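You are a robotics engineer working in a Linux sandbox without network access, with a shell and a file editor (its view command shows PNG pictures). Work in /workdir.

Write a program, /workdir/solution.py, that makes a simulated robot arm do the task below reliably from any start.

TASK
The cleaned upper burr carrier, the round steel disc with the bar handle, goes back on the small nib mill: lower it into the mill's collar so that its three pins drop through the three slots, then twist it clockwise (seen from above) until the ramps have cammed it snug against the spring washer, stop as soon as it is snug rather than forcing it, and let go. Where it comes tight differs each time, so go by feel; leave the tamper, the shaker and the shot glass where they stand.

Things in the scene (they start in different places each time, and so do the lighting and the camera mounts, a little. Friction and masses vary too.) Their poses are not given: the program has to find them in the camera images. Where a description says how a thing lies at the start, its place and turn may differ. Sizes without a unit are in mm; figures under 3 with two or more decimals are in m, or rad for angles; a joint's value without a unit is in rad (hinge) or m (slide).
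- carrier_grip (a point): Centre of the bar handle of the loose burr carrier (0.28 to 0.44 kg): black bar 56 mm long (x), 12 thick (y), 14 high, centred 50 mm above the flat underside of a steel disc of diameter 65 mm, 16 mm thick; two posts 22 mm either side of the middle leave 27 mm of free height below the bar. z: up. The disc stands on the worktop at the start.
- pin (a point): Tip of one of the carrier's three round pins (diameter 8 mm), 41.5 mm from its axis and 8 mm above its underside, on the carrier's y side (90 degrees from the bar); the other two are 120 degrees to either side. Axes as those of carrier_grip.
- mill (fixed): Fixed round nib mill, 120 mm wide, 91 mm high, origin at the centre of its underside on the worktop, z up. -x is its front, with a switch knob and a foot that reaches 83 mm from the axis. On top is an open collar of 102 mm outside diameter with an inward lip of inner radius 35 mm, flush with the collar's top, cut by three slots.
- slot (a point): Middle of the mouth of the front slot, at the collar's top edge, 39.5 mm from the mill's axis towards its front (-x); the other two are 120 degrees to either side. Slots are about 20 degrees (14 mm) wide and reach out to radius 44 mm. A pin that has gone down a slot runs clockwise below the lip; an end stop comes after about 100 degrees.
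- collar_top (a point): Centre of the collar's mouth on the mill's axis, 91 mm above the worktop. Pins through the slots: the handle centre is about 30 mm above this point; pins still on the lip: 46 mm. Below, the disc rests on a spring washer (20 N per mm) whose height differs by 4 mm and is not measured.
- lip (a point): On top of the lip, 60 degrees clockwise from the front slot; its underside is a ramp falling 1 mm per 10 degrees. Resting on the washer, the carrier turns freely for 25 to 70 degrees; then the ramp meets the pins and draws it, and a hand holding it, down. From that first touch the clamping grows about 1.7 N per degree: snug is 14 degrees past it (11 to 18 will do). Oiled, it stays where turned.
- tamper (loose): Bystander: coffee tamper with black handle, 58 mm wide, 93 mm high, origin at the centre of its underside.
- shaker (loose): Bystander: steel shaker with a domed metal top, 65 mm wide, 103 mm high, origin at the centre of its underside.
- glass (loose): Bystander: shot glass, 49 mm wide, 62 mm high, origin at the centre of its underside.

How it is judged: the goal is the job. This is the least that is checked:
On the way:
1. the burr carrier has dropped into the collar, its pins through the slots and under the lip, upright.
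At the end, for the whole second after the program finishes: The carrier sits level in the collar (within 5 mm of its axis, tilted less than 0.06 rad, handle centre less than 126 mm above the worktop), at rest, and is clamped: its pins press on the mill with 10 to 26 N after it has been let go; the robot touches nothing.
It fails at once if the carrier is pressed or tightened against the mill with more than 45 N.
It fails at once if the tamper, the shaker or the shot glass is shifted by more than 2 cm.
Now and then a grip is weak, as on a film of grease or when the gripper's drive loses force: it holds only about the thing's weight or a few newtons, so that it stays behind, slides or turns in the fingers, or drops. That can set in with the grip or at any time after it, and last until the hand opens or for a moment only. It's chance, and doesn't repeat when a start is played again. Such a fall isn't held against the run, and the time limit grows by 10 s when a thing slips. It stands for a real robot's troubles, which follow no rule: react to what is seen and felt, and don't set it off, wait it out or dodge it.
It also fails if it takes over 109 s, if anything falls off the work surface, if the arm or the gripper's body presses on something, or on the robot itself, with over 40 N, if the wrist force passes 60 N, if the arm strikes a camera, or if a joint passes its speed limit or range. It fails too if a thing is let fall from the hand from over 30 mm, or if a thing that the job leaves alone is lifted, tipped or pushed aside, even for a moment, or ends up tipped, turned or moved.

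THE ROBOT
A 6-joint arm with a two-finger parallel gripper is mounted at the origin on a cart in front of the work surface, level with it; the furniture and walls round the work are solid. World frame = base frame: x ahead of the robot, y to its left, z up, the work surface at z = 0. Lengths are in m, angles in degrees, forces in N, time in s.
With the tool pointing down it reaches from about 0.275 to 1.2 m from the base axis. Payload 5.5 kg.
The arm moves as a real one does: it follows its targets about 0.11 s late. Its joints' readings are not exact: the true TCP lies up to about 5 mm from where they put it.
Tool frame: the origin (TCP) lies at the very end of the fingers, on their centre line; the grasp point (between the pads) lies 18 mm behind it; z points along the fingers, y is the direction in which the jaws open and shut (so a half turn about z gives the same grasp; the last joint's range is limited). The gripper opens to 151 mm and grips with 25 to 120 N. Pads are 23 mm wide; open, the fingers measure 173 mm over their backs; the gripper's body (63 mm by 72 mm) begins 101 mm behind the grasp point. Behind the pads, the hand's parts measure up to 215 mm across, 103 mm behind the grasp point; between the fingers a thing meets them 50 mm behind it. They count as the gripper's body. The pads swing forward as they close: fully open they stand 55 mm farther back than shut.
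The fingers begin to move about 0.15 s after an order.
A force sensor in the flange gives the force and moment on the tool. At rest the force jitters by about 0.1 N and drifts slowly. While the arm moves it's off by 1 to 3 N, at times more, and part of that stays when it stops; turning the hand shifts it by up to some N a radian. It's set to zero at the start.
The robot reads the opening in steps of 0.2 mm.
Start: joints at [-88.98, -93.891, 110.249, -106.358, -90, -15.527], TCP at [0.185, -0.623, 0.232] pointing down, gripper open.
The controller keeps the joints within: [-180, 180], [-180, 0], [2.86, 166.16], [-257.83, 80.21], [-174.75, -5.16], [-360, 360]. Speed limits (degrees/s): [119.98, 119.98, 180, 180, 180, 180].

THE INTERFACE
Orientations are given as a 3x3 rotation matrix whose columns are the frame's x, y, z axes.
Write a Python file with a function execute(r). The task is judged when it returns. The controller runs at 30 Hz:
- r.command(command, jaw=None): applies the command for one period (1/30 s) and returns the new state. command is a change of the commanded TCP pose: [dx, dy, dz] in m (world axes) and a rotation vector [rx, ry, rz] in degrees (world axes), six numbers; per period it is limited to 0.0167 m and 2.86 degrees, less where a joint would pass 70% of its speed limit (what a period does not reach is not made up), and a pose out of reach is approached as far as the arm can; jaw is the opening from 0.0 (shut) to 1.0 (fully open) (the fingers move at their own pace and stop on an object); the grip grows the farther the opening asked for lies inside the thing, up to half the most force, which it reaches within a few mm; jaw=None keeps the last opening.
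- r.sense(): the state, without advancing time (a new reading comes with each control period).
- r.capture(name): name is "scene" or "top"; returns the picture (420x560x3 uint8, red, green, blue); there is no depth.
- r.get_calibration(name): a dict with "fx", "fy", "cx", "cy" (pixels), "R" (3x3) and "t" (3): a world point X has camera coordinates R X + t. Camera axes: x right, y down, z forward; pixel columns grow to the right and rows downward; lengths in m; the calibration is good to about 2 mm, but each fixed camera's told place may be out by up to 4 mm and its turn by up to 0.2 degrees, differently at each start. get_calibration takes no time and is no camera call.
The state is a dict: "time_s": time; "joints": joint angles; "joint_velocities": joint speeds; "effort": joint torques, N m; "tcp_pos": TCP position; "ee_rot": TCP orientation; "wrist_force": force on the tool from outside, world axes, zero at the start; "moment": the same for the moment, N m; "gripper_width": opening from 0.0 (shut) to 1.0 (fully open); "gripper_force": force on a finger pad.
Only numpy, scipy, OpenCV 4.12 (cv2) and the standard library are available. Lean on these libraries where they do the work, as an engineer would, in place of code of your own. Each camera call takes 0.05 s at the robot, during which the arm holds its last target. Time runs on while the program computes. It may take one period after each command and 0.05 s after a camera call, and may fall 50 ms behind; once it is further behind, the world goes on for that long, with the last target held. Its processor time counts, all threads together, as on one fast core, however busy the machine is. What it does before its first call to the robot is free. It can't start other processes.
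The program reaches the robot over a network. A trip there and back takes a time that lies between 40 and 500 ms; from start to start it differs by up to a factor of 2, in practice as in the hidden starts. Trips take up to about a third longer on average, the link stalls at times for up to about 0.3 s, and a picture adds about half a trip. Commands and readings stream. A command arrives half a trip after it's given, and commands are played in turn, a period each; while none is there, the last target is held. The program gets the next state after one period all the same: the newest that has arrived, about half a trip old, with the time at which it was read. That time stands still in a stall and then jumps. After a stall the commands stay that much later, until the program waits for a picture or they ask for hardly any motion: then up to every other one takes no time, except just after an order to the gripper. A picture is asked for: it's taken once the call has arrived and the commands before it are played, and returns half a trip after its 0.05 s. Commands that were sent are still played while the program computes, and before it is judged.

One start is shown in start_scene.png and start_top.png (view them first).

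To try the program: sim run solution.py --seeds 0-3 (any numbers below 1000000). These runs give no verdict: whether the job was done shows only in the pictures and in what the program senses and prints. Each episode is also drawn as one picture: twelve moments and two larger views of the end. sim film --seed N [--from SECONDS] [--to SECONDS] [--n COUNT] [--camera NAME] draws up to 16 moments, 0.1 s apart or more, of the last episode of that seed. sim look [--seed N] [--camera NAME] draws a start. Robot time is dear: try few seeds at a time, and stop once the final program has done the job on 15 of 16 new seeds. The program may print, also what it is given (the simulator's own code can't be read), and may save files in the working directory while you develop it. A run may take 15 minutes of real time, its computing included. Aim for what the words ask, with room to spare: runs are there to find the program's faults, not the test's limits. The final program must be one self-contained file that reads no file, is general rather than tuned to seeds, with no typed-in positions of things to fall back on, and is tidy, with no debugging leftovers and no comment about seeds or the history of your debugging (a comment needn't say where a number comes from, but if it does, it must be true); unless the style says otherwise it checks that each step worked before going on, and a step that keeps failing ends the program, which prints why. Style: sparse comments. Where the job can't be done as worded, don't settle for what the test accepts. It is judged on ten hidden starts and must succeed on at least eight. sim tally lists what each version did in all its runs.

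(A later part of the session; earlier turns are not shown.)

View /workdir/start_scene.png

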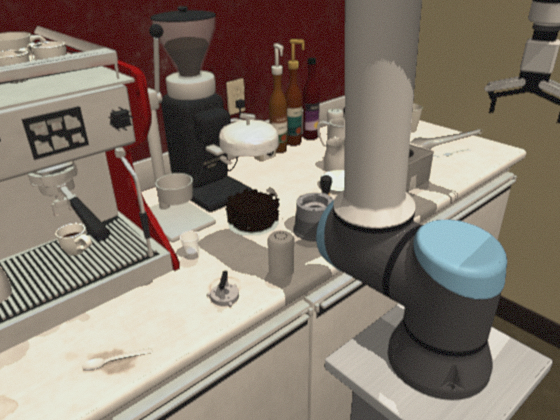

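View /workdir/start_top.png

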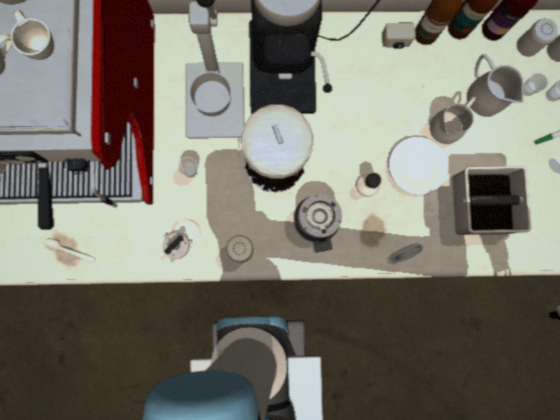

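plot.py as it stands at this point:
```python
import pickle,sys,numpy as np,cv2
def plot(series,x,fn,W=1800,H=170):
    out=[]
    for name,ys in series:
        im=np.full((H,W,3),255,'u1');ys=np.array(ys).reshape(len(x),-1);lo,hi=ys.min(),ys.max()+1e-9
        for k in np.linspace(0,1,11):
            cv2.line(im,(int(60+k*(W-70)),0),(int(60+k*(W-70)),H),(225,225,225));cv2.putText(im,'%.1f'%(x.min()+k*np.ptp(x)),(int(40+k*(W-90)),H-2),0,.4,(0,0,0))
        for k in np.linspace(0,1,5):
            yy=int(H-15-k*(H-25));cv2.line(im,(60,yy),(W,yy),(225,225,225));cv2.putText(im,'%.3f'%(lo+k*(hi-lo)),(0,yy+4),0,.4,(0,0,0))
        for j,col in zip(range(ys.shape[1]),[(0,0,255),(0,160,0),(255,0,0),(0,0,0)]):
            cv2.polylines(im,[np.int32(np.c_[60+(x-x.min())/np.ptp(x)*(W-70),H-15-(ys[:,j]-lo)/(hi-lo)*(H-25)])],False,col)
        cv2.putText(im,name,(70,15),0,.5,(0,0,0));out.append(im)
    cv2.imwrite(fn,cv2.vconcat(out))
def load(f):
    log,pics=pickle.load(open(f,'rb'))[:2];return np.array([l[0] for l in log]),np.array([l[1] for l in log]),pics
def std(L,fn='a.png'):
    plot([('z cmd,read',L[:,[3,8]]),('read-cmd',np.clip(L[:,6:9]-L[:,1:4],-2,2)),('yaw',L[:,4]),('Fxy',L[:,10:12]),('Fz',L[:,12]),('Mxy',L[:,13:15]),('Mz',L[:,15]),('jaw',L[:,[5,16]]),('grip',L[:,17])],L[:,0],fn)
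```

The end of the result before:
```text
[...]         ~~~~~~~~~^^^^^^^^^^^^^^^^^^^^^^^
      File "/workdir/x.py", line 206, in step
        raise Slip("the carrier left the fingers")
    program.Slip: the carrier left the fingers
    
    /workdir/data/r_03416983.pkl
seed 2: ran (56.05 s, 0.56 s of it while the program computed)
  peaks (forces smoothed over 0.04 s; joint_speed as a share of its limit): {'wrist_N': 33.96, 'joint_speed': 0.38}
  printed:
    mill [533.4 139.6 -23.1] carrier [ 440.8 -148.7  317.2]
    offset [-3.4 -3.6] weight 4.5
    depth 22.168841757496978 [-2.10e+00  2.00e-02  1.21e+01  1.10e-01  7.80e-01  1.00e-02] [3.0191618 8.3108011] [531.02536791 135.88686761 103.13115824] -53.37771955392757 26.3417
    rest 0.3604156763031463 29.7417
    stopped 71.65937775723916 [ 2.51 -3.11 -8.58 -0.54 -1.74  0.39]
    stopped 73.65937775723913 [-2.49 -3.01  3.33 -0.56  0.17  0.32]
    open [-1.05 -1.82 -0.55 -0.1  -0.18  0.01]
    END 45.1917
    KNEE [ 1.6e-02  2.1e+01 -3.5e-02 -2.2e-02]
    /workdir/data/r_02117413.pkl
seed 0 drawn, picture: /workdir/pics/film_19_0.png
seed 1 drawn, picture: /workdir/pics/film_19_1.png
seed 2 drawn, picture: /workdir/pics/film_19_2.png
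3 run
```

```bash
cd /workdir; python3 -c "
from plot import *
np.set_printoptions(precision=2,suppress=True,linewidth=200)
T,L,p=load('data/r_03416983.pkl');std(L[L[:,0]>6],'a.png')
T,L,p=load('data/r_02573947.pkl');std(L[L[:,0]>22],'b.png')
for f in ('02573947','02117413'):
  T,L,p=load('data/r_%s.pkl'%f);Q=L[(T=='run')&(L[:,17]>30)&(L[:,0]>28)];z=Q[-200]
  for q in Q[-190::4]: print(q[[0,3,8,4,9]],q[6:8]-q[1:3],(q-z)[10:16],q[16:18])
"
```

View /workdir/a.png

View /workdir/b.png

```text
[  40.96  103.47  103.56 -174.87 -172.91] [0.12 0.05] [-0.28 -0.78  0.3  -0.02  0.02  0.01] [ 8.19 61.22]
[  41.08  103.47  103.57 -175.67 -173.66] [0.12 0.06] [-0.39 -0.66  0.37 -0.01  0.01  0.  ] [ 8.19 61.22]
[  41.22  103.47  103.56 -176.47 -174.46] [0.12 0.06] [-0.26 -0.97  0.07 -0.03  0.    0.01] [ 8.19 61.22]
[  41.36  103.47  103.57 -177.27 -175.31] [0.12 0.05] [-0.34 -0.91 -0.14 -0.02  0.01  0.01] [ 8.19 61.22]
[  41.48  103.47  103.56 -178.07 -176.06] [0.12 0.05] [-0.25 -0.5  -0.11 -0.04  0.01  0.  ] [ 8.19 61.22]
[  41.63  103.47  103.57 -178.87 -176.96] [0.12 0.05] [-0.54 -0.98 -0.1  -0.03  0.    0.01] [ 8.19 61.22]
[  41.76  103.47  103.57 -179.67 -177.71] [0.12 0.05] [-0.49 -0.91  0.16 -0.05 -0.    0.02] [ 8.19 61.22]
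[  41.88  103.47  103.57 -180.47 -178.46] [0.13 0.05] [-0.72 -1.41  0.28 -0.06  0.01  0.01] [ 8.19 61.22]
[  42.01  103.47  103.57 -181.27 -179.21] [0.13 0.05] [-0.43 -1.7   0.04 -0.06 -0.    0.02] [ 8.19 61.22]
[  42.16  103.47  103.57 -182.07 -180.11] [0.13 0.05] [-0.46 -1.85 -0.05 -0.06  0.01  0.01] [ 8.19 61.21]
[  42.29  103.47  103.57 -182.87 -180.91] [0.13 0.06] [-0.5  -2.02  0.19 -0.08 -0.    0.02] [ 8.19 61.22]
[  42.42  103.47  103.57 -183.67 -181.71] [0.13 0.05] [-0.8  -1.99  0.23 -0.07 -0.01  0.02] [ 8.19 61.21]
[  42.56  103.47  103.58 -184.47 -182.51] [0.14 0.05] [-1.05 -1.96  0.25 -0.09  0.01  0.02] [ 8.19 61.21]
[  42.69  103.47  103.57 -185.27 -183.31] [0.13 0.05] [-0.49 -1.96  0.2  -0.08 -0.01  0.01] [ 8.19 61.21]
[  42.81  103.47  103.58 -186.07 -184.01] [0.14 0.05] [-0.5  -1.82  0.15 -0.08 -0.01  0.03] [ 8.19 61.21]
[  42.95  103.47  103.57 -186.87 -184.86] [0.13 0.05] [-0.92 -2.23  0.09 -0.13 -0.02  0.03] [ 8.19 61.18]
[  43.08  103.47  103.56 -187.67 -185.61] [0.12 0.03] [-0.82 -2.72 -0.05 -0.21 -0.05  0.05] [ 8.19 61.15]
[  43.23  103.47  103.54 -188.47 -186.56] [0.1  0.02] [-0.85 -3.   -0.58 -0.33 -0.14  0.05] [ 8.19 61.1 ]
[  43.35  103.47  103.52 -189.27 -187.26] [0.09 0.  ] [-0.91 -2.92 -1.15 -0.42 -0.16  0.06] [ 8.19 61.01]
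[  43.5   103.47  103.49 -190.07 -188.16] [ 0.06 -0.01] [-0.63 -3.43 -1.89 -0.52 -0.25  0.09] [ 8.19 60.89]
[  43.62  103.47  103.45 -190.87 -188.91] [ 0.03 -0.01] [-0.78 -3.78 -2.47 -0.57 -0.34  0.12] [ 8.19 60.8 ]
[  43.76  103.47  103.41 -191.67 -189.71] [ 0.   -0.02] [-0.81 -3.94 -2.95 -0.65 -0.39  0.15] [ 8.19 60.72]
[  43.88  103.47  103.38 -192.47 -190.41] [-0.03 -0.02] [-0.32 -4.7  -3.72 -0.72 -0.43  0.18] [ 8.19 60.67]
[  44.01  103.47  103.34 -193.27 -191.21] [-0.07 -0.04] [-0.5  -5.09 -4.16 -0.81 -0.46  0.22] [ 8.19 60.66]
[  44.16  103.47  103.31 -194.07 -191.83] [-0.1  -0.04] [-0.64 -5.01 -4.77 -0.84 -0.46  0.24] [ 8.19 60.69]
[  44.28  103.47  103.29 -194.87 -192.38] [-0.12 -0.04] [-0.2  -4.85 -5.53 -0.9  -0.55  0.29] [ 8.19 60.71]
[  44.43  103.47  103.24 -195.67 -193.26] [-0.15 -0.05] [-0.23 -4.91 -6.42 -0.92 -0.72  0.34] [ 8.19 60.77]
[  45.01  103.47  103.08 -195.67 -195.66] [-0.26 -0.05] [ 0.88 -6.23 -9.19 -1.1  -1.18  0.51] [ 8.19 60.97]
[  45.13  103.47  103.08 -195.67 -195.66] [-0.27 -0.05] [ 0.92 -6.24 -9.19 -1.11 -1.18  0.51] [ 8.19 60.98]
[  45.28  103.47  103.08 -195.67 -195.67] [-0.27 -0.05] [ 1.01 -6.12 -9.25 -1.1  -1.18  0.53] [ 8.19 60.98]
[  45.4   103.47  103.08 -195.67 -195.67] [-0.26 -0.05] [ 0.89 -6.23 -9.22 -1.11 -1.17  0.51] [ 8.19 60.98]
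[  45.55  103.46  103.08 -195.71 -195.67] [-0.27 -0.05] [ 0.86 -6.19 -9.31 -1.11 -1.17  0.51] [ 8.19 60.98]
[  45.69  103.39  103.08 -195.84 -195.67] [-0.27 -0.05] [ 0.73 -6.4  -9.28 -1.11 -1.17  0.52] [ 8.19 60.98]
[  45.83  103.28  103.07 -196.06 -195.68] [-0.27 -0.05] [ 0.84 -6.23 -9.03 -1.1  -1.12  0.47] [ 8.19 61.  ]
[  45.95  103.15  103.05 -196.32 -195.77] [-0.26 -0.06] [ 0.22 -6.17 -8.2  -1.1  -0.93  0.47] [ 8.19 61.09]
[  46.08  103.02  103.01 -196.58 -195.95] [-0.24 -0.07] [-0.72 -6.29 -6.54 -1.09 -0.59  0.47] [ 8.19 61.3 ]
[  46.21  102.89  102.95 -196.84 -196.18] [-0.22 -0.07] [-1.53 -6.15 -4.65 -1.11 -0.21  0.46] [ 8.19 61.6 ]
[  46.35  102.76  102.89 -197.09 -196.45] [-0.17 -0.08] [-2.79 -6.27 -3.02 -1.12  0.16  0.45] [ 8.19 61.89]
[  46.48  102.64  102.84 -197.35 -196.71] [-0.13 -0.1 ] [-3.54 -5.98 -1.39 -1.1   0.5   0.42] [ 8.19 62.14]
[  46.62  102.54  102.78 -197.55 -196.97] [-0.08 -0.11] [-4.16 -6.41  0.49 -1.11  0.75  0.39] [ 8.19 62.36]
[  46.75  102.48  102.73 -197.66 -197.23] [-0.03 -0.12] [-4.77 -6.1   2.01 -1.09  1.    0.4 ] [ 8.19 62.58]
[  47.26  102.47  102.65 -197.67 -197.67] [ 0.07 -0.14] [-5.64 -5.96  4.31 -1.08  1.33  0.39] [ 8.19 62.88]
[  47.39  102.47  102.65 -197.67 -197.67] [ 0.07 -0.13] [-5.69 -6.01  4.33 -1.05  1.33  0.36] [ 8.19 62.88]
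[  47.52  102.47  102.66 -197.67 -197.67] [ 0.08 -0.14] [-5.53 -5.8   4.07 -1.05  1.31  0.37] [ 8.19 62.88]
[  47.64  102.47  102.65 -197.67 -197.67] [ 0.07 -0.14] [-5.37 -5.85  4.18 -1.06  1.31  0.37] [ 8.19 62.88]
[  47.78  102.47  102.66 -197.67 -197.67] [ 0.07 -0.14] [-5.58 -5.94  4.13 -1.05  1.33  0.36] [ 8.19 62.88]
[  47.92  102.47  102.66 -197.67 -197.67] [ 0.08 -0.14] [-5.63 -6.05  4.07 -1.06  1.32  0.37] [ 8.19 62.88]
[  48.04  102.47  102.65 -197.67 -197.67] [ 0.07 -0.14] [-5.68 -6.06  4.34 -1.06  1.31  0.37] [ 8.19 62.88]
[  36.3   104.08  104.13 -104.2  -101.89] [0.06 0.05] [-0.27  0.02 -0.11  0.02 -0.01  0.02] [ 8.19 61.47]
[  36.43  104.08  104.13 -105.   -102.69] [0.06 0.05] [-0.47 -0.4  -0.09  0.04 -0.02  0.03] [ 8.19 61.47]
[  36.57  104.08  104.13 -105.8  -103.49] [0.05 0.05] [-0.16 -0.3   0.19  0.03 -0.02  0.03] [ 8.19 61.47]
[  36.71  104.08  104.13 -106.6  -104.34] [0.05 0.05] [-0.11 -0.23  0.22  0.05 -0.03  0.02] [ 8.19 61.47]
[  36.84  104.08  104.13 -107.4  -105.14] [0.06 0.05] [-0.14  0.13 -0.33  0.06 -0.03  0.01] [ 8.19 61.47]
[  36.97  104.08  104.14 -108.2  -105.89] [0.06 0.05] [-0.34  0.19  0.15  0.04 -0.03  0.02] [ 8.19 61.47]
[  37.1   104.08  104.13 -109.   -106.69] [0.05 0.06] [ 0.12 -0.23  0.19  0.04 -0.06  0.03] [ 8.19 61.47]
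[  37.23  104.08  104.14 -109.8  -107.49] [0.06 0.06] [-0.22  0.18 -0.21  0.06 -0.04  0.01] [ 8.19 61.47]
[  37.36  104.08  104.14 -110.6  -108.24] [0.06 0.06] [-0.13  0.49  0.39  0.07 -0.04  0.02] [ 8.19 61.47]
[  37.51  104.08  104.13 -111.4  -109.14] [0.06 0.06] [-0.23 -0.06  0.08  0.06 -0.05  0.03] [ 8.19 61.47]
[  37.59  104.08  104.14 -112.2  -109.64] [0.06 0.06] [-0.13 -0.52  0.41  0.05 -0.05  0.03] [ 8.19 61.47]
[  37.59  104.08  104.14 -112.64 -109.64] [0.06 0.06] [-0.13 -0.52  0.41  0.05 -0.05  0.03] [ 8.19 61.47]
[  37.91  104.08  104.14 -113.24 -111.53] [0.07 0.06] [-0.5  -0.08  0.49  0.07 -0.06  0.04] [ 8.19 61.47]
[  38.03  104.08  104.14 -114.04 -112.24] [0.07 0.06] [-0.43 -0.38  0.03  0.08 -0.06  0.03] [ 8.19 61.47]
[  38.17  104.08  104.14 -114.84 -112.75] [0.07 0.06] [-0.43 -0.15 -0.32  0.09 -0.07  0.02] [ 8.19 61.47]
[  38.31  104.08  104.14 -115.64 -113.53] [0.07 0.06] [-0.72 -0.33 -0.05  0.1  -0.07  0.03] [ 8.19 61.47]
[  38.43  104.08  104.14 -116.44 -114.27] [0.07 0.06] [-0.28 -0.44  0.08  0.08 -0.07  0.05] [ 8.19 61.47]
[  38.57  104.08  104.14 -117.24 -115.07] [0.07 0.06] [-0.32 -0.19 -0.25  0.06 -0.1   0.03] [ 8.19 61.46]
[  38.7   104.08  104.12 -118.04 -115.87] [0.06 0.05] [-0.65 -0.33 -0.33 -0.03 -0.12  0.04] [ 8.19 61.41]
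[  38.83  104.08  104.11 -118.84 -116.67] [0.04 0.02] [-0.1  -0.8  -1.07 -0.22 -0.16  0.04] [ 8.19 61.37]
[  38.97  104.08  104.09 -119.64 -117.47] [ 0.03 -0.02] [-0.14 -1.28 -1.21 -0.38 -0.23  0.07] [ 8.19 61.29]
[  39.11  104.08  104.06 -120.44 -118.32] [ 0.02 -0.05] [ 0.32 -1.79 -2.44 -0.48 -0.41  0.11] [ 8.19 61.17]
[  39.24  104.08  104.02 -121.24 -119.12] [-0.   -0.06] [ 0.45 -2.01 -3.16 -0.55 -0.6   0.16] [ 8.19 61.04]
[  39.37  104.08  103.98 -122.04 -119.87] [-0.02 -0.07] [ 1.33 -2.45 -3.87 -0.58 -0.79  0.2 ] [ 8.19 60.94]
[  39.51  104.08  103.93 -122.84 -120.72] [-0.05 -0.08] [ 1.69 -2.47 -5.19 -0.65 -0.95  0.23] [ 8.19 60.82]
[  39.64  104.08  103.9  -123.64 -121.52] [-0.07 -0.08] [ 1.8  -2.51 -5.61 -0.67 -1.03  0.24] [ 8.19 60.74]
[  39.77  104.08  103.87 -124.44 -122.32] [-0.09 -0.08] [ 1.99 -2.2  -6.08 -0.67 -1.15  0.27] [ 8.19 60.74]
[  40.27  104.08  103.75 -125.04 -124.97] [-0.18 -0.07] [ 2.52 -2.67 -7.9  -0.66 -1.38  0.39] [ 8.19 60.86]
[  40.38  104.08  103.74 -125.04 -125.02] [-0.18 -0.07] [ 2.54 -2.45 -7.94 -0.66 -1.4   0.4 ] [ 8.19 60.86]
[  40.52  104.08  103.75 -125.04 -125.03] [-0.18 -0.07] [ 2.31 -2.6  -7.94 -0.66 -1.39  0.39] [ 8.19 60.87]
[  40.67  104.08  103.74 -125.04 -125.03] [-0.19 -0.07] [ 2.65 -2.59 -7.81 -0.66 -1.39  0.39] [ 8.19 60.87]
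[  40.79  104.08  103.74 -125.04 -125.03] [-0.19 -0.07] [ 2.63 -2.32 -7.86 -0.68 -1.39  0.4 ] [ 8.19 60.87]
[  40.93  104.05  103.74 -125.1  -125.03] [-0.18 -0.07] [ 2.55 -2.48 -7.96 -0.66 -1.39  0.4 ] [ 8.19 60.87]
[  41.06  103.97  103.75 -125.25 -125.04] [-0.18 -0.07] [ 2.51 -2.47 -7.78 -0.67 -1.38  0.4 ] [ 8.19 60.88]
[  41.19  103.85  103.72 -125.49 -125.12] [-0.18 -0.07] [ 1.89 -2.65 -6.88 -0.64 -1.21  0.37] [ 8.19 60.92]
[  41.33  103.72  103.68 -125.75 -125.3 ] [-0.15 -0.08] [ 1.39 -2.34 -5.74 -0.65 -0.93  0.36] [ 8.19 61.21]
[  41.47  103.59  103.63 -126.   -125.54] [-0.11 -0.08] [ 0.47 -2.34 -4.33 -0.66 -0.63  0.36] [ 8.19 61.49]
[  41.59  103.47  103.57 -126.26 -125.79] [-0.07 -0.08] [ 0.   -2.54 -2.82 -0.69 -0.38  0.35] [ 8.19 61.71]
[  41.72  103.34  103.52 -126.52 -126.03] [-0.03 -0.09] [-0.9  -2.36 -1.22 -0.67 -0.15  0.34] [ 8.19 61.91]
[  41.87  103.21  103.47 -126.77 -126.32] [ 0.04 -0.09] [-1.65 -2.63  0.08 -0.7   0.07  0.34] [ 8.19 62.15]
[  42.    103.12  103.42 -126.95 -126.58] [ 0.1 -0.1] [-2.07 -2.29  1.86 -0.68  0.25  0.32] [ 8.19 62.35]
[  42.12  103.08  103.38 -127.03 -126.8 ] [ 0.15 -0.1 ] [-2.25 -2.2   3.01 -0.66  0.39  0.31] [ 8.19 62.51]
[  42.51  103.08  103.33 -127.04 -127.03] [ 0.21 -0.1 ] [-2.46 -2.46  4.09 -0.67  0.51  0.32] [ 8.19 62.64]
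[  42.63  103.08  103.34 -127.04 -127.03] [ 0.21 -0.11] [-2.44 -2.36  3.92 -0.67  0.52  0.33] [ 8.19 62.64]
[  42.76  103.08  103.33 -127.04 -127.03] [ 0.21 -0.1 ] [-2.58 -2.4   3.87 -0.68  0.51  0.32] [ 8.19 62.64]
[  42.9   103.08  103.34 -127.04 -127.03] [ 0.21 -0.1 ] [-2.41 -2.41  3.81 -0.68  0.51  0.32] [ 8.19 62.64]
[  43.04  103.08  103.33 -127.04 -127.03] [ 0.21 -0.1 ] [-2.59 -2.39  4.08 -0.67  0.51  0.3 ] [ 8.19 62.64]
[  43.17  103.08  103.34 -127.04 -127.03] [ 0.21 -0.11] [-2.45 -2.49  3.98 -0.67  0.51  0.31] [ 8.19 62.64]
```

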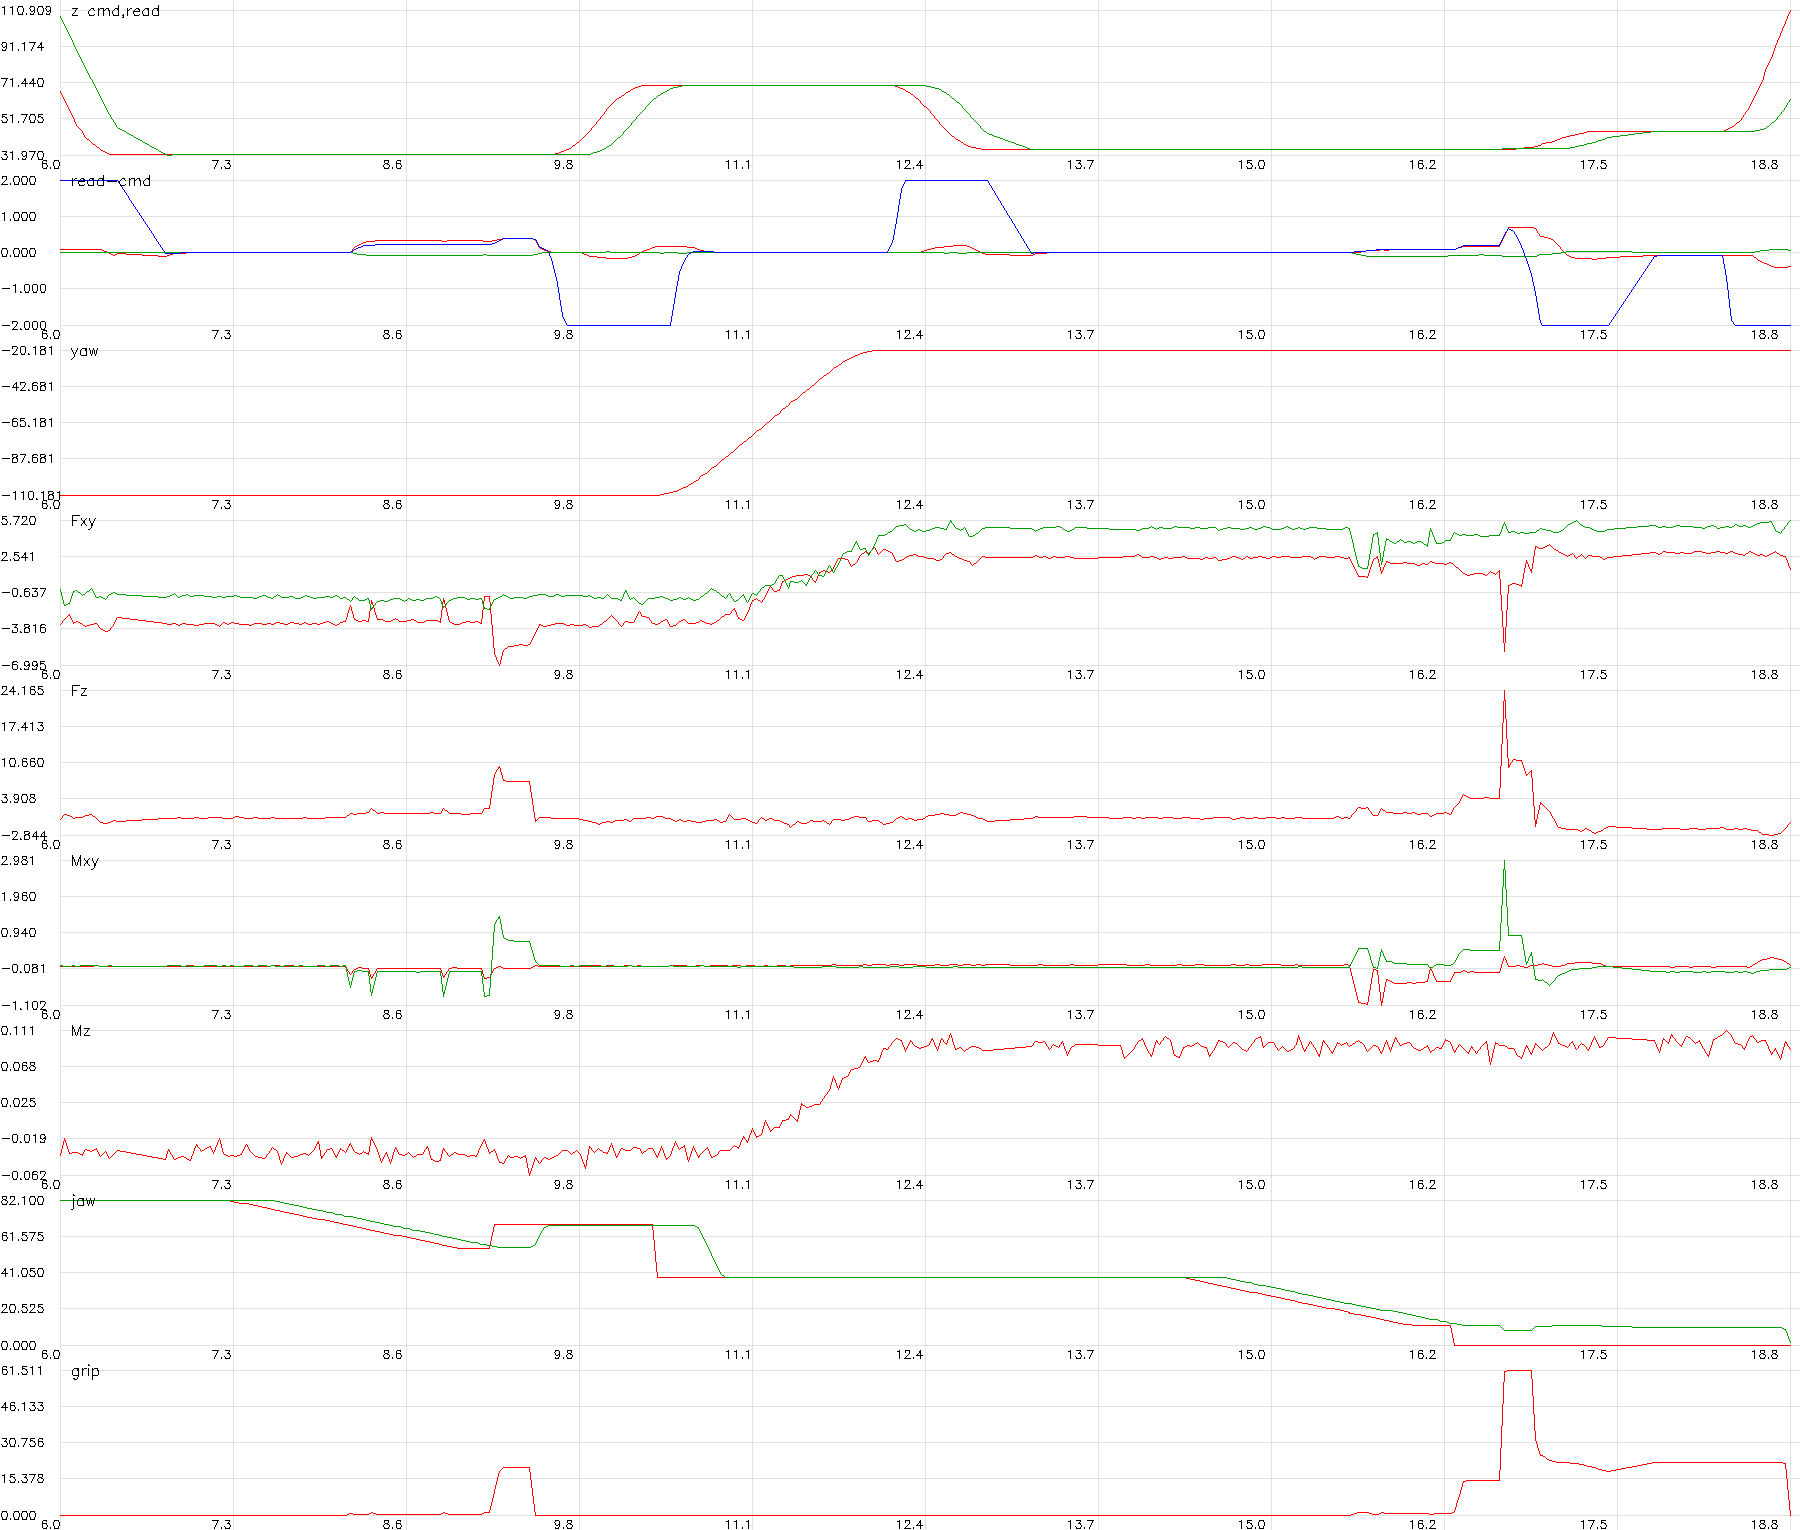

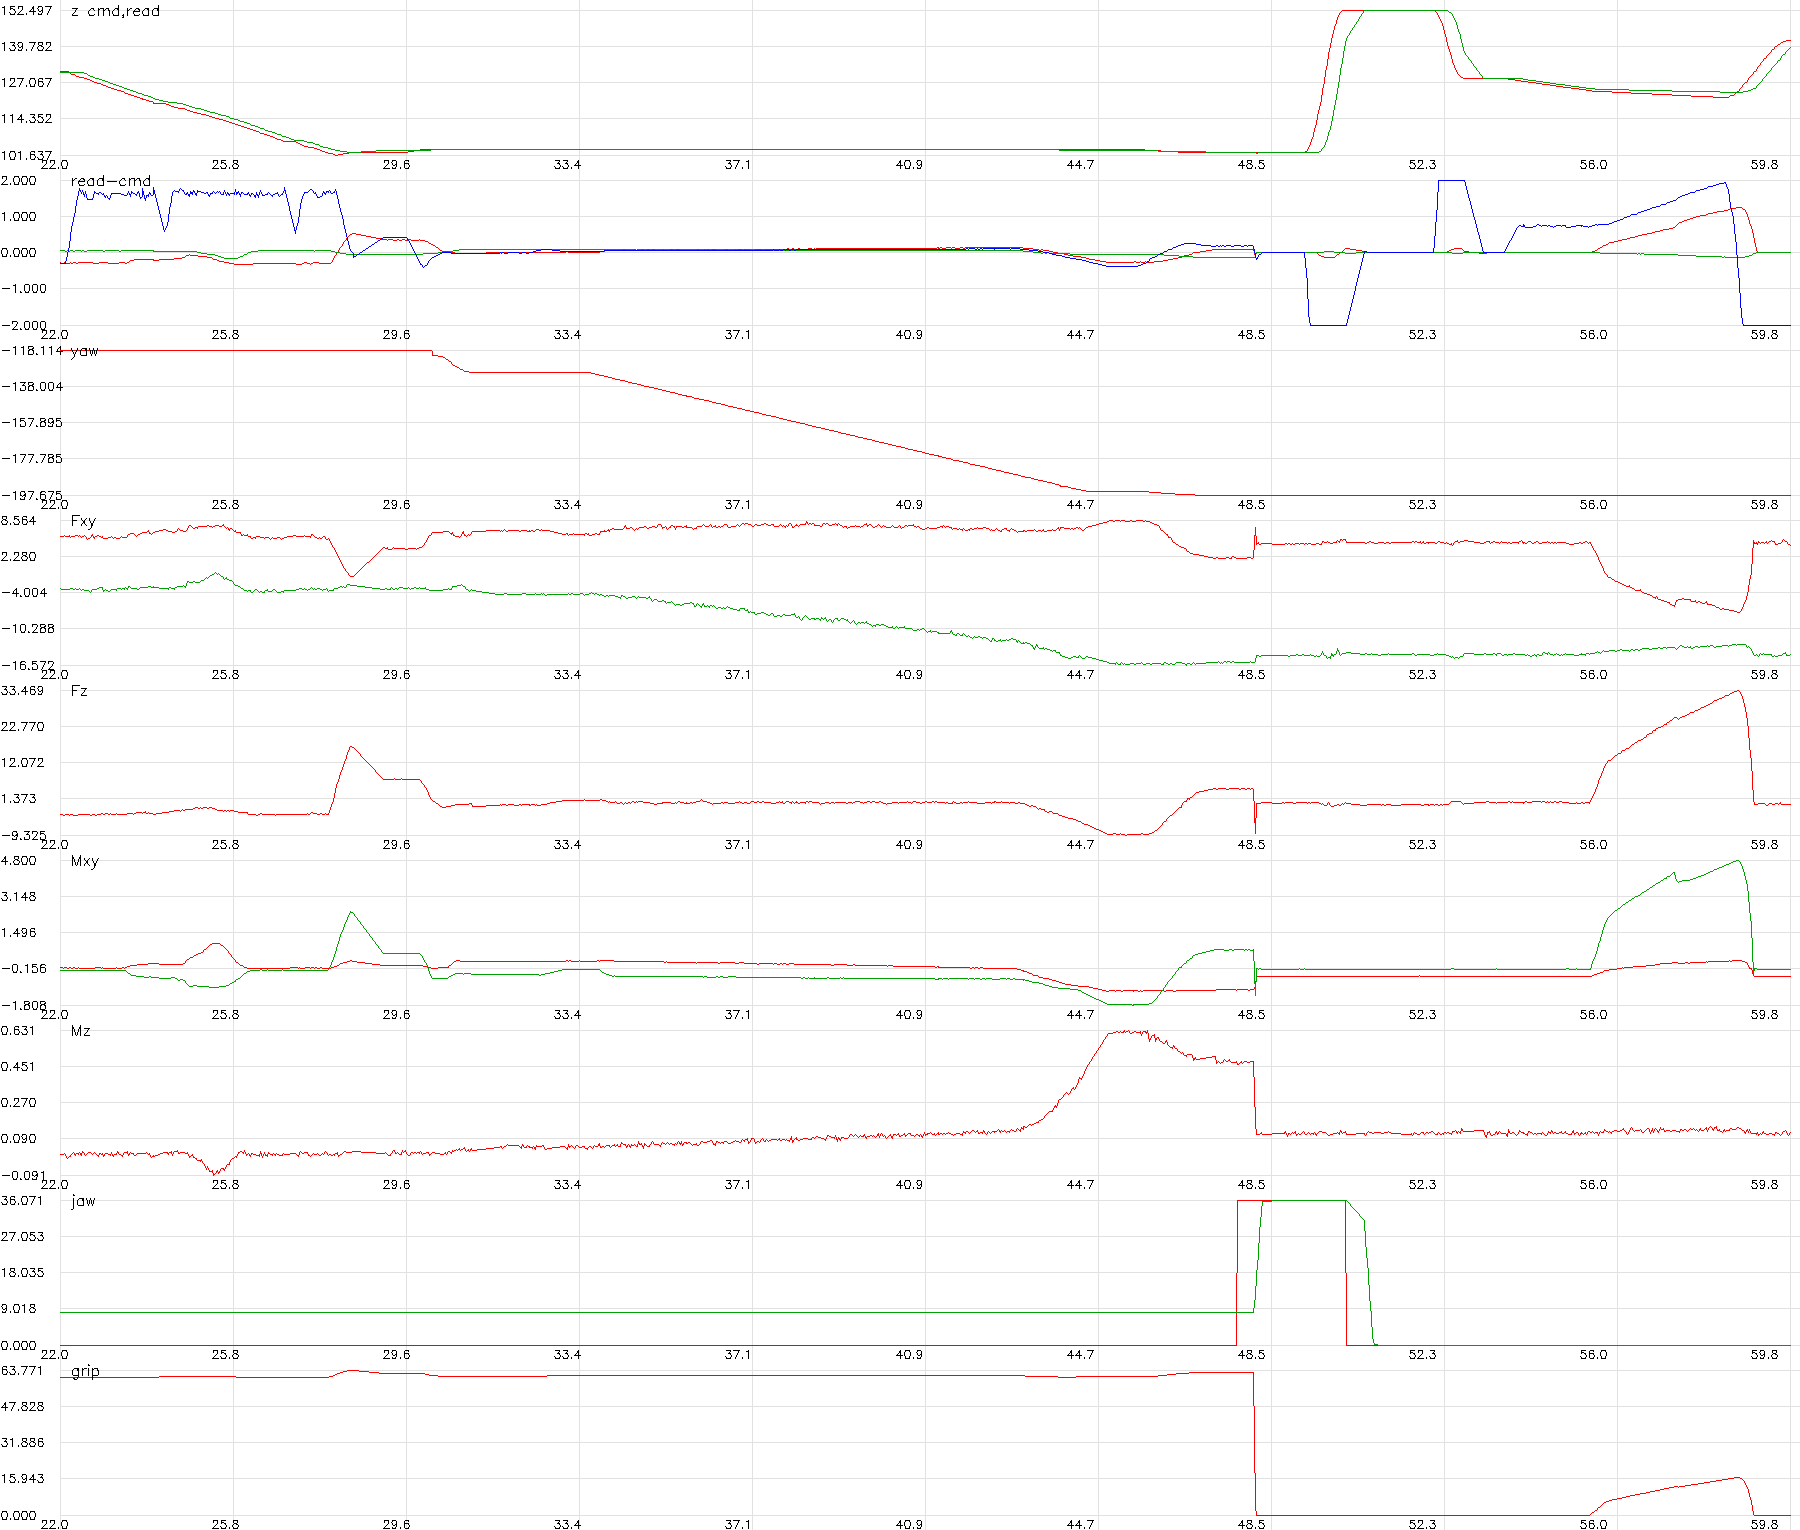

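```bash
cd /workdir; python3 -c "
from plot import *
np.set_printoptions(precision=3,suppress=True,linewidth=200)
for f in ('02573947','02117413'):
  T,L,p=load('data/r_%s.pkl'%f);Q=L[(T=='press')|(T=='done')];z=Q[:10].mean(0)
  Q=Q[Q[:,12]-z[12]>.6]
  for q in list(Q[:14])+list(Q[14:-12:4])+list(Q[-12:]): print(q[[0,3,8]],q[6:8]-q[1:3],(q-z)[10:16],q[16:18])
  print()
T,L,p=load('data/r_03416983.pkl');print(L[L[:,0]>16.6][::2][:,[0,3,8,12,13,14,16,17]])
"
```

```text
[ 55.508 124.062 124.82 ] [ 0.022 -0.004] [-0.78   0.122  1.762  0.045  0.298  0.01 ] [0.    0.975]
[ 55.542 124.036 124.792] [ 0.04  -0.006] [-1.397  0.133  2.687  0.081  0.502 -0.002] [0.    1.503]
[ 55.567 124.009 124.777] [ 0.061 -0.009] [-1.478  0.323  3.522  0.103  0.649  0.001] [0.    1.864]
[ 55.608 123.982 124.739] [ 0.079 -0.004] [-2.2    0.503  4.508  0.131  0.898  0.003] [0.    2.499]
[ 55.642 123.956 124.716] [ 0.104 -0.009] [-2.834  0.399  6.006  0.142  1.14  -0.009] [0.    3.103]
[ 55.675 123.929 124.691] [ 0.131 -0.014] [-3.473  0.228  7.302  0.17   1.382  0.008] [0.    3.697]
[ 55.7   123.902 124.672] [ 0.149 -0.017] [-3.915  0.442  8.049  0.198  1.545  0.005] [0.    4.133]
[ 55.742 123.876 124.642] [ 0.186 -0.02 ] [-4.543  0.629  9.74   0.242  1.858  0.003] [0.    4.869]
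[ 55.767 123.849 124.619] [ 0.202 -0.02 ] [-5.14   0.544 10.184  0.252  1.982  0.018] [0.    5.295]
[ 55.808 123.822 124.589] [ 0.23  -0.022] [-5.561  0.584 11.319  0.269  2.217  0.011] [0.    5.811]
[ 55.85  123.796 124.576] [ 0.255 -0.026] [-5.981  0.598 12.191  0.291  2.355  0.005] [0.    6.127]
[ 55.875 123.769 124.564] [ 0.264 -0.025] [-6.026  0.627 12.27   0.3    2.418  0.011] [0.   6.28]
[ 55.908 123.742 124.553] [ 0.271 -0.023] [-6.209  0.682 12.726  0.312  2.49  -0.002] [0.    6.453]
[ 55.942 123.716 124.546] [ 0.284 -0.023] [-6.422  0.694 12.921  0.328  2.555  0.008] [0.    6.629]
[ 55.975 123.689 124.534] [ 0.296 -0.026] [-6.586  0.746 13.397  0.336  2.629  0.015] [0.    6.802]
[ 56.108 123.582 124.493] [ 0.338 -0.029] [-7.11   0.831 14.478  0.364  2.841  0.015] [0.    7.439]
[ 56.242 123.476 124.443] [ 0.372 -0.031] [-7.607  0.709 15.743  0.398  3.04   0.005] [0.    8.016]
[ 56.358 123.369 124.406] [ 0.411 -0.036] [-7.839  0.888 16.77   0.406  3.186  0.027] [0.    8.504]
[ 56.508 123.262 124.354] [ 0.457 -0.04 ] [-8.278  0.695 18.097  0.465  3.374  0.013] [0.    9.134]
[ 56.633 123.156 124.311] [ 0.493 -0.043] [-8.754  1.014 19.097  0.475  3.547  0.01 ] [0.    9.659]
[ 56.775 123.049 124.259] [ 0.537 -0.042] [-9.1    0.919 20.39   0.507  3.735 -0.   ] [ 0.    10.246]
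[ 56.908 122.942 124.215] [ 0.58  -0.051] [-9.422  1.058 21.686  0.546  3.92   0.02 ] [ 0.    10.801]
[ 57.05  122.836 124.159] [ 0.622 -0.054] [-10.094   1.182  22.691   0.58    4.092   0.022] [ 0.    11.383]
[ 57.175 122.729 124.114] [ 0.655 -0.056] [-10.434   1.304  23.759   0.605   4.25    0.015] [ 0.    11.893]
[ 57.3   122.622 124.067] [ 0.692 -0.058] [-11.072   1.317  24.924   0.634   4.42    0.012] [ 0.    12.401]
[ 57.433 122.516 124.065] [ 0.834 -0.083] [-9.79   1.571 24.86   0.593  4.019  0.017] [ 0.    12.474]
[ 57.583 122.409 124.014] [ 0.903 -0.088] [-9.851  1.405 25.927  0.621  4.062  0.009] [ 0.    12.958]
[ 57.708 122.302 123.969] [ 0.956 -0.096] [-10.126   1.176  26.627   0.628   4.14    0.022] [ 0.   13.36]
[ 57.85  122.196 123.923] [ 1.011 -0.102] [-10.305   1.487  27.626   0.64    4.244   0.023] [ 0.    13.816]
[ 57.983 122.089 123.867] [ 1.045 -0.106] [-10.289   1.481  28.555   0.662   4.366   0.026] [ 0.   14.26]
[ 58.117 121.982 123.811] [ 1.086 -0.115] [-10.91    1.613  29.398   0.665   4.466   0.022] [ 0.    14.704]
[ 58.242 121.876 123.756] [ 1.118 -0.116] [-11.265   1.374  30.171   0.672   4.6     0.014] [ 0.    15.121]
[ 58.375 121.769 123.7  ] [ 1.159 -0.122] [-11.538   1.568  31.182   0.691   4.715   0.017] [ 0.    15.563]
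[ 58.5   122.121 123.65 ] [ 1.197 -0.133] [-11.847   1.54   31.921   0.707   4.833   0.015] [ 0.    15.979]
[ 58.642 123.411 123.592] [ 1.238 -0.137] [-11.95    1.595  32.716   0.716   4.949   0.022] [ 0.    16.448]
[ 58.675 123.881 123.586] [ 1.247 -0.137] [-12.195   1.69   33.121   0.711   4.984   0.027] [ 0.    16.525]
[ 58.717 124.408 123.594] [ 1.248 -0.139] [-12.132   1.759  32.641   0.711   4.934   0.023] [ 0.    16.439]
[ 58.742 124.995 123.619] [ 1.245 -0.14 ] [-11.952   1.668  32.516   0.708   4.876   0.022] [ 0.    16.222]
[ 58.783 125.64  123.703] [ 1.222 -0.133] [-11.392   1.678  31.089   0.689   4.699   0.015] [ 0.   15.57]
[ 58.808 126.285 123.773] [ 1.193 -0.131] [-10.923   1.736  29.805   0.672   4.514   0.013] [ 0.    14.982]
[ 58.842 126.93  123.903] [ 1.15  -0.123] [-10.126   1.835  27.573   0.644   4.187  -0.002] [ 0.   13.96]
[ 58.883 127.576 124.085] [ 1.021 -0.103] [-8.967  1.297 23.752  0.577  3.757  0.018] [ 0.    12.084]
[ 58.908 128.221 124.216] [ 0.953 -0.097] [-8.117  1.457 21.061  0.52   3.404  0.005] [ 0.    10.674]
[ 58.942 128.866 124.4  ] [ 0.826 -0.085] [-6.8    1.18  16.752  0.382  2.763  0.017] [0.    8.508]
[ 58.967 129.511 124.551] [ 0.711 -0.071] [-5.23   0.888 11.968  0.343  2.008 -0.003] [0.    6.096]
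[ 59.008 130.156 124.793] [ 0.496 -0.041] [ 0.399  0.236  0.918  0.059 -0.207 -0.003] [0.    0.588]

[ 49.892 124.911 125.488] [-0.008 -0.004] [ 0.048  0.016  0.937  0.002  0.065 -0.008] [0.    0.687]
[ 49.925 124.828 125.457] [ 0.036 -0.005] [-0.891  0.07   2.333  0.017  0.321 -0.002] [0.    1.257]
[ 49.967 124.801 125.415] [ 0.074 -0.007] [-1.531  0.002  4.018  0.025  0.603  0.002] [0.   2.02]
[ 49.992 124.775 125.398] [ 0.098 -0.006] [-2.087  0.149  5.065  0.027  0.788 -0.01 ] [0.    2.464]
[ 50.017 124.748 125.375] [ 0.119 -0.008] [-2.59  -0.009  5.84   0.017  0.95   0.005] [0.    2.884]
[ 50.067 124.721 125.335] [ 0.163 -0.013] [-3.072 -0.063  7.313  0.035  1.24   0.01 ] [0.    3.714]
[ 50.092 124.695 125.311] [ 0.188 -0.011] [-3.379  0.038  8.135  0.042  1.389  0.008] [0.   4.11]
[ 50.125 124.668 125.294] [ 0.211 -0.012] [-3.902  0.032  8.834  0.055  1.557 -0.007] [0.    4.505]
[ 50.167 124.641 125.277] [ 0.234 -0.017] [-4.171  0.096  9.491  0.045  1.681  0.015] [0.    4.798]
[ 50.192 124.615 125.266] [ 0.245 -0.013] [-4.49   0.051  9.833  0.039  1.76   0.003] [0.   4.94]
[ 50.233 124.588 125.254] [ 0.263 -0.013] [-4.547  0.144 10.269  0.052  1.825  0.003] [0.    5.137]
[ 50.267 124.561 125.249] [ 0.272 -0.011] [-4.867  0.133 10.525  0.058  1.875  0.004] [0.    5.302]
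[ 50.292 124.535 125.24 ] [ 0.278 -0.01 ] [-4.884  0.191 10.88   0.056  1.927 -0.01 ] [0.    5.423]
[ 50.333 124.508 125.226] [ 0.295 -0.011] [-5.012  0.256 11.243  0.061  1.98   0.005] [0.    5.608]
[ 50.367 124.481 125.218] [ 0.303 -0.009] [-5.179  0.313 11.431  0.068  2.036 -0.003] [0.    5.773]
[ 50.5   124.375 125.181] [ 0.345 -0.006] [-5.649  0.325 12.728  0.097  2.263  0.002] [0.    6.398]
[ 50.625 124.268 125.142] [ 0.38  -0.007] [-6.001  0.439 13.975  0.1    2.441  0.003] [0.    6.959]
[ 50.767 124.161 125.092] [ 0.419 -0.005] [-6.561  0.35  15.072  0.119  2.632  0.005] [0.    7.579]
[ 50.892 124.055 125.052] [ 0.46  -0.007] [-6.77   0.474 16.101  0.139  2.813 -0.004] [0.    8.088]
[ 51.025 123.948 125.007] [ 0.505 -0.007] [-7.474  0.396 17.413  0.135  2.949  0.007] [0.   8.61]
[ 51.158 123.841 124.961] [ 0.542 -0.004] [-7.664  0.592 18.224  0.145  3.102  0.001] [0.    9.133]
[ 51.3   123.735 124.916] [ 0.59 -0.01] [-8.138  0.646 19.431  0.16   3.261  0.003] [0.    9.689]
[ 51.425 123.628 124.866] [ 0.625 -0.008] [-8.286  0.58  20.392  0.176  3.417  0.005] [ 0.    10.179]
[ 51.567 123.521 124.818] [ 0.671 -0.008] [-8.74   0.699 21.526  0.192  3.584  0.023] [ 0.    10.736]
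[ 51.692 123.415 124.774] [ 0.71  -0.008] [-9.036  0.555 22.493  0.202  3.717  0.015] [ 0.    11.224]
[ 51.833 123.308 124.773] [ 0.852 -0.011] [-8.449  0.681 22.492  0.218  3.352  0.01 ] [ 0.    11.328]
[ 51.967 123.201 124.727] [ 0.916 -0.021] [-8.508  0.816 23.761  0.219  3.388  0.005] [ 0.    11.786]
[ 52.1   123.095 124.688] [ 0.981 -0.021] [-8.321  0.672 24.536  0.238  3.426  0.002] [ 0.    12.198]
[ 52.233 122.988 124.652] [ 1.046 -0.024] [-8.636  0.681 25.619  0.23   3.462  0.008] [ 0.    12.609]
[ 52.358 122.881 124.603] [ 1.089 -0.028] [-8.684  0.616 26.112  0.238  3.542  0.009] [ 0.    12.986]
[ 52.483 122.775 124.56 ] [ 1.136 -0.033] [-8.962  0.86  26.754  0.235  3.628  0.005] [ 0.    13.381]
[ 52.625 122.668 124.503] [ 1.177 -0.035] [-9.078  0.609 27.542  0.223  3.748  0.005] [ 0.    13.826]
[ 52.767 122.561 124.45 ] [ 1.227 -0.039] [-9.335  0.746 28.453  0.216  3.833  0.022] [ 0.   14.27]
[ 52.892 122.455 124.399] [ 1.268 -0.047] [-9.717  0.612 29.521  0.221  3.913  0.012] [ 0.    14.664]
[ 53.025 122.348 124.348] [ 1.31 -0.05] [-9.973  0.211 30.168  0.221  4.011  0.015] [ 0.    15.081]
[ 53.158 122.241 124.293] [ 1.353 -0.051] [-10.072   0.475  31.009   0.217   4.117   0.016] [ 0.    15.501]
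[ 53.292 122.391 124.241] [ 1.395 -0.053] [-10.394   0.558  31.684   0.207   4.202   0.017] [ 0.    15.918]
[ 53.358 122.801 124.221] [ 1.42  -0.057] [-10.609   0.509  32.186   0.218   4.25    0.021] [ 0.    16.125]
[ 53.383 123.095 124.212] [ 1.428 -0.059] [-10.575   0.78   32.213   0.207   4.254   0.017] [ 0.    16.184]
[ 53.425 123.446 124.215] [ 1.436 -0.061] [-10.514   0.646  32.198   0.211   4.242   0.006] [ 0.   16.15]
[ 53.458 123.857 124.244] [ 1.421 -0.053] [-10.532   0.648  31.526   0.215   4.184   0.019] [ 0.    15.906]
[ 53.5   124.326 124.324] [ 1.401 -0.05 ] [-9.935  0.643 30.035  0.228  4.029  0.01 ] [ 0.    15.268]
[ 53.525 124.854 124.397] [ 1.37  -0.047] [-9.71   0.612 28.854  0.22   3.848  0.016] [ 0.    14.693]
[ 53.567 125.441 124.546] [ 1.296 -0.045] [-8.788  0.736 26.2    0.232  3.481  0.005] [ 0.    13.407]
[ 53.6   126.086 124.7  ] [ 1.199 -0.032] [-7.777  0.76  23.758  0.236  3.121  0.013] [ 0.    12.032]
[ 53.625 126.731 124.835] [ 1.126 -0.024] [-7.542  1.048 21.034  0.197  2.864  0.013] [ 0.    10.583]
[ 53.658 127.376 125.013] [ 0.991 -0.025] [-6.01   0.767 16.84   0.146  2.323  0.006] [0.    8.597]
[ 53.692 128.021 125.21 ] [ 0.826 -0.018] [-3.548  0.653 11.324  0.116  1.412  0.015] [0.    5.554]
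[ 53.725 128.666 125.405] [ 0.643 -0.013] [ 0.489  0.433  2.491  0.154 -0.126  0.005] [0.   1.39]

[[ 16.608  35.     35.19    3.962  -0.176   0.444  11.286  14.615]
 [ 16.675  35.     35.485  24.165   0.259   2.981   8.409  60.692]
 [ 16.742  35.083  35.653  11.174  -0.004   0.853   8.409  61.511]
 [ 16.8    35.496  35.652  11.006  -0.005   0.851   8.409  61.511]
 [ 16.875  36.24   35.629   9.202  -0.003   0.375   8.409  61.293]
 [ 16.942  37.314  35.39    3.18    0.032  -0.414  10.622  25.404]
 [ 17.008  38.719  35.338   1.575   0.006  -0.546  10.622  23.155]
 [ 17.075  40.455  35.389  -1.478  -0.012  -0.268  10.843  22.449]
 [ 17.142  42.025  35.677  -1.739   0.074  -0.147  10.843  22.164]
 [ 17.208  43.264  36.434  -1.877   0.096  -0.09   10.843  21.641]
 [ 17.275  44.174  37.562  -1.553   0.091  -0.071  10.843  20.895]
 [ 17.342  44.752  39.028  -2.645   0.072  -0.041  10.843  19.971]
 [ 17.408  45.     40.656  -1.849   0.017  -0.014  10.622  19.003]
 [ 17.783  45.     44.898  -1.797  -0.028  -0.149  10.179  22.24 ]
 [ 17.85   45.     44.917  -1.703  -0.016  -0.162  10.179  22.244]
 [ 17.908  45.     44.915  -1.695  -0.037  -0.167  10.179  22.248]
 [ 17.983  45.     44.919  -1.827  -0.022  -0.168  10.179  22.253]
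 [ 18.05   45.     44.916  -1.623  -0.034  -0.171  10.179  22.256]
 [ 18.117  45.     44.914  -1.73   -0.027  -0.174  10.179  22.256]
 [ 18.183  45.     44.915  -1.576  -0.018  -0.177  10.179  22.256]
 [ 18.25   45.     44.917  -1.646  -0.021  -0.17   10.179  22.255]
 [ 18.317  45.599  44.913  -1.749  -0.031  -0.174  10.179  22.256]
 [ 18.383  48.595  44.914  -1.688  -0.026  -0.172  10.179  22.256]
 [ 18.45   53.988  44.918  -1.708  -0.032  -0.173  10.179  22.256]
 [ 18.508  61.777  44.957  -1.923   0.012  -0.218  10.179  22.24 ]
 [ 18.583  71.963  45.973  -2.691   0.174  -0.122  10.179  22.25 ]
 [ 18.65   84.545  48.934  -2.844   0.227  -0.109   9.958  22.284]
 [ 18.717  97.727  54.224  -2.641   0.187  -0.089   9.737  22.321]
 [ 18.783 110.909  61.95   -0.535   0.022  -0.042   1.549   0.   ]]
```

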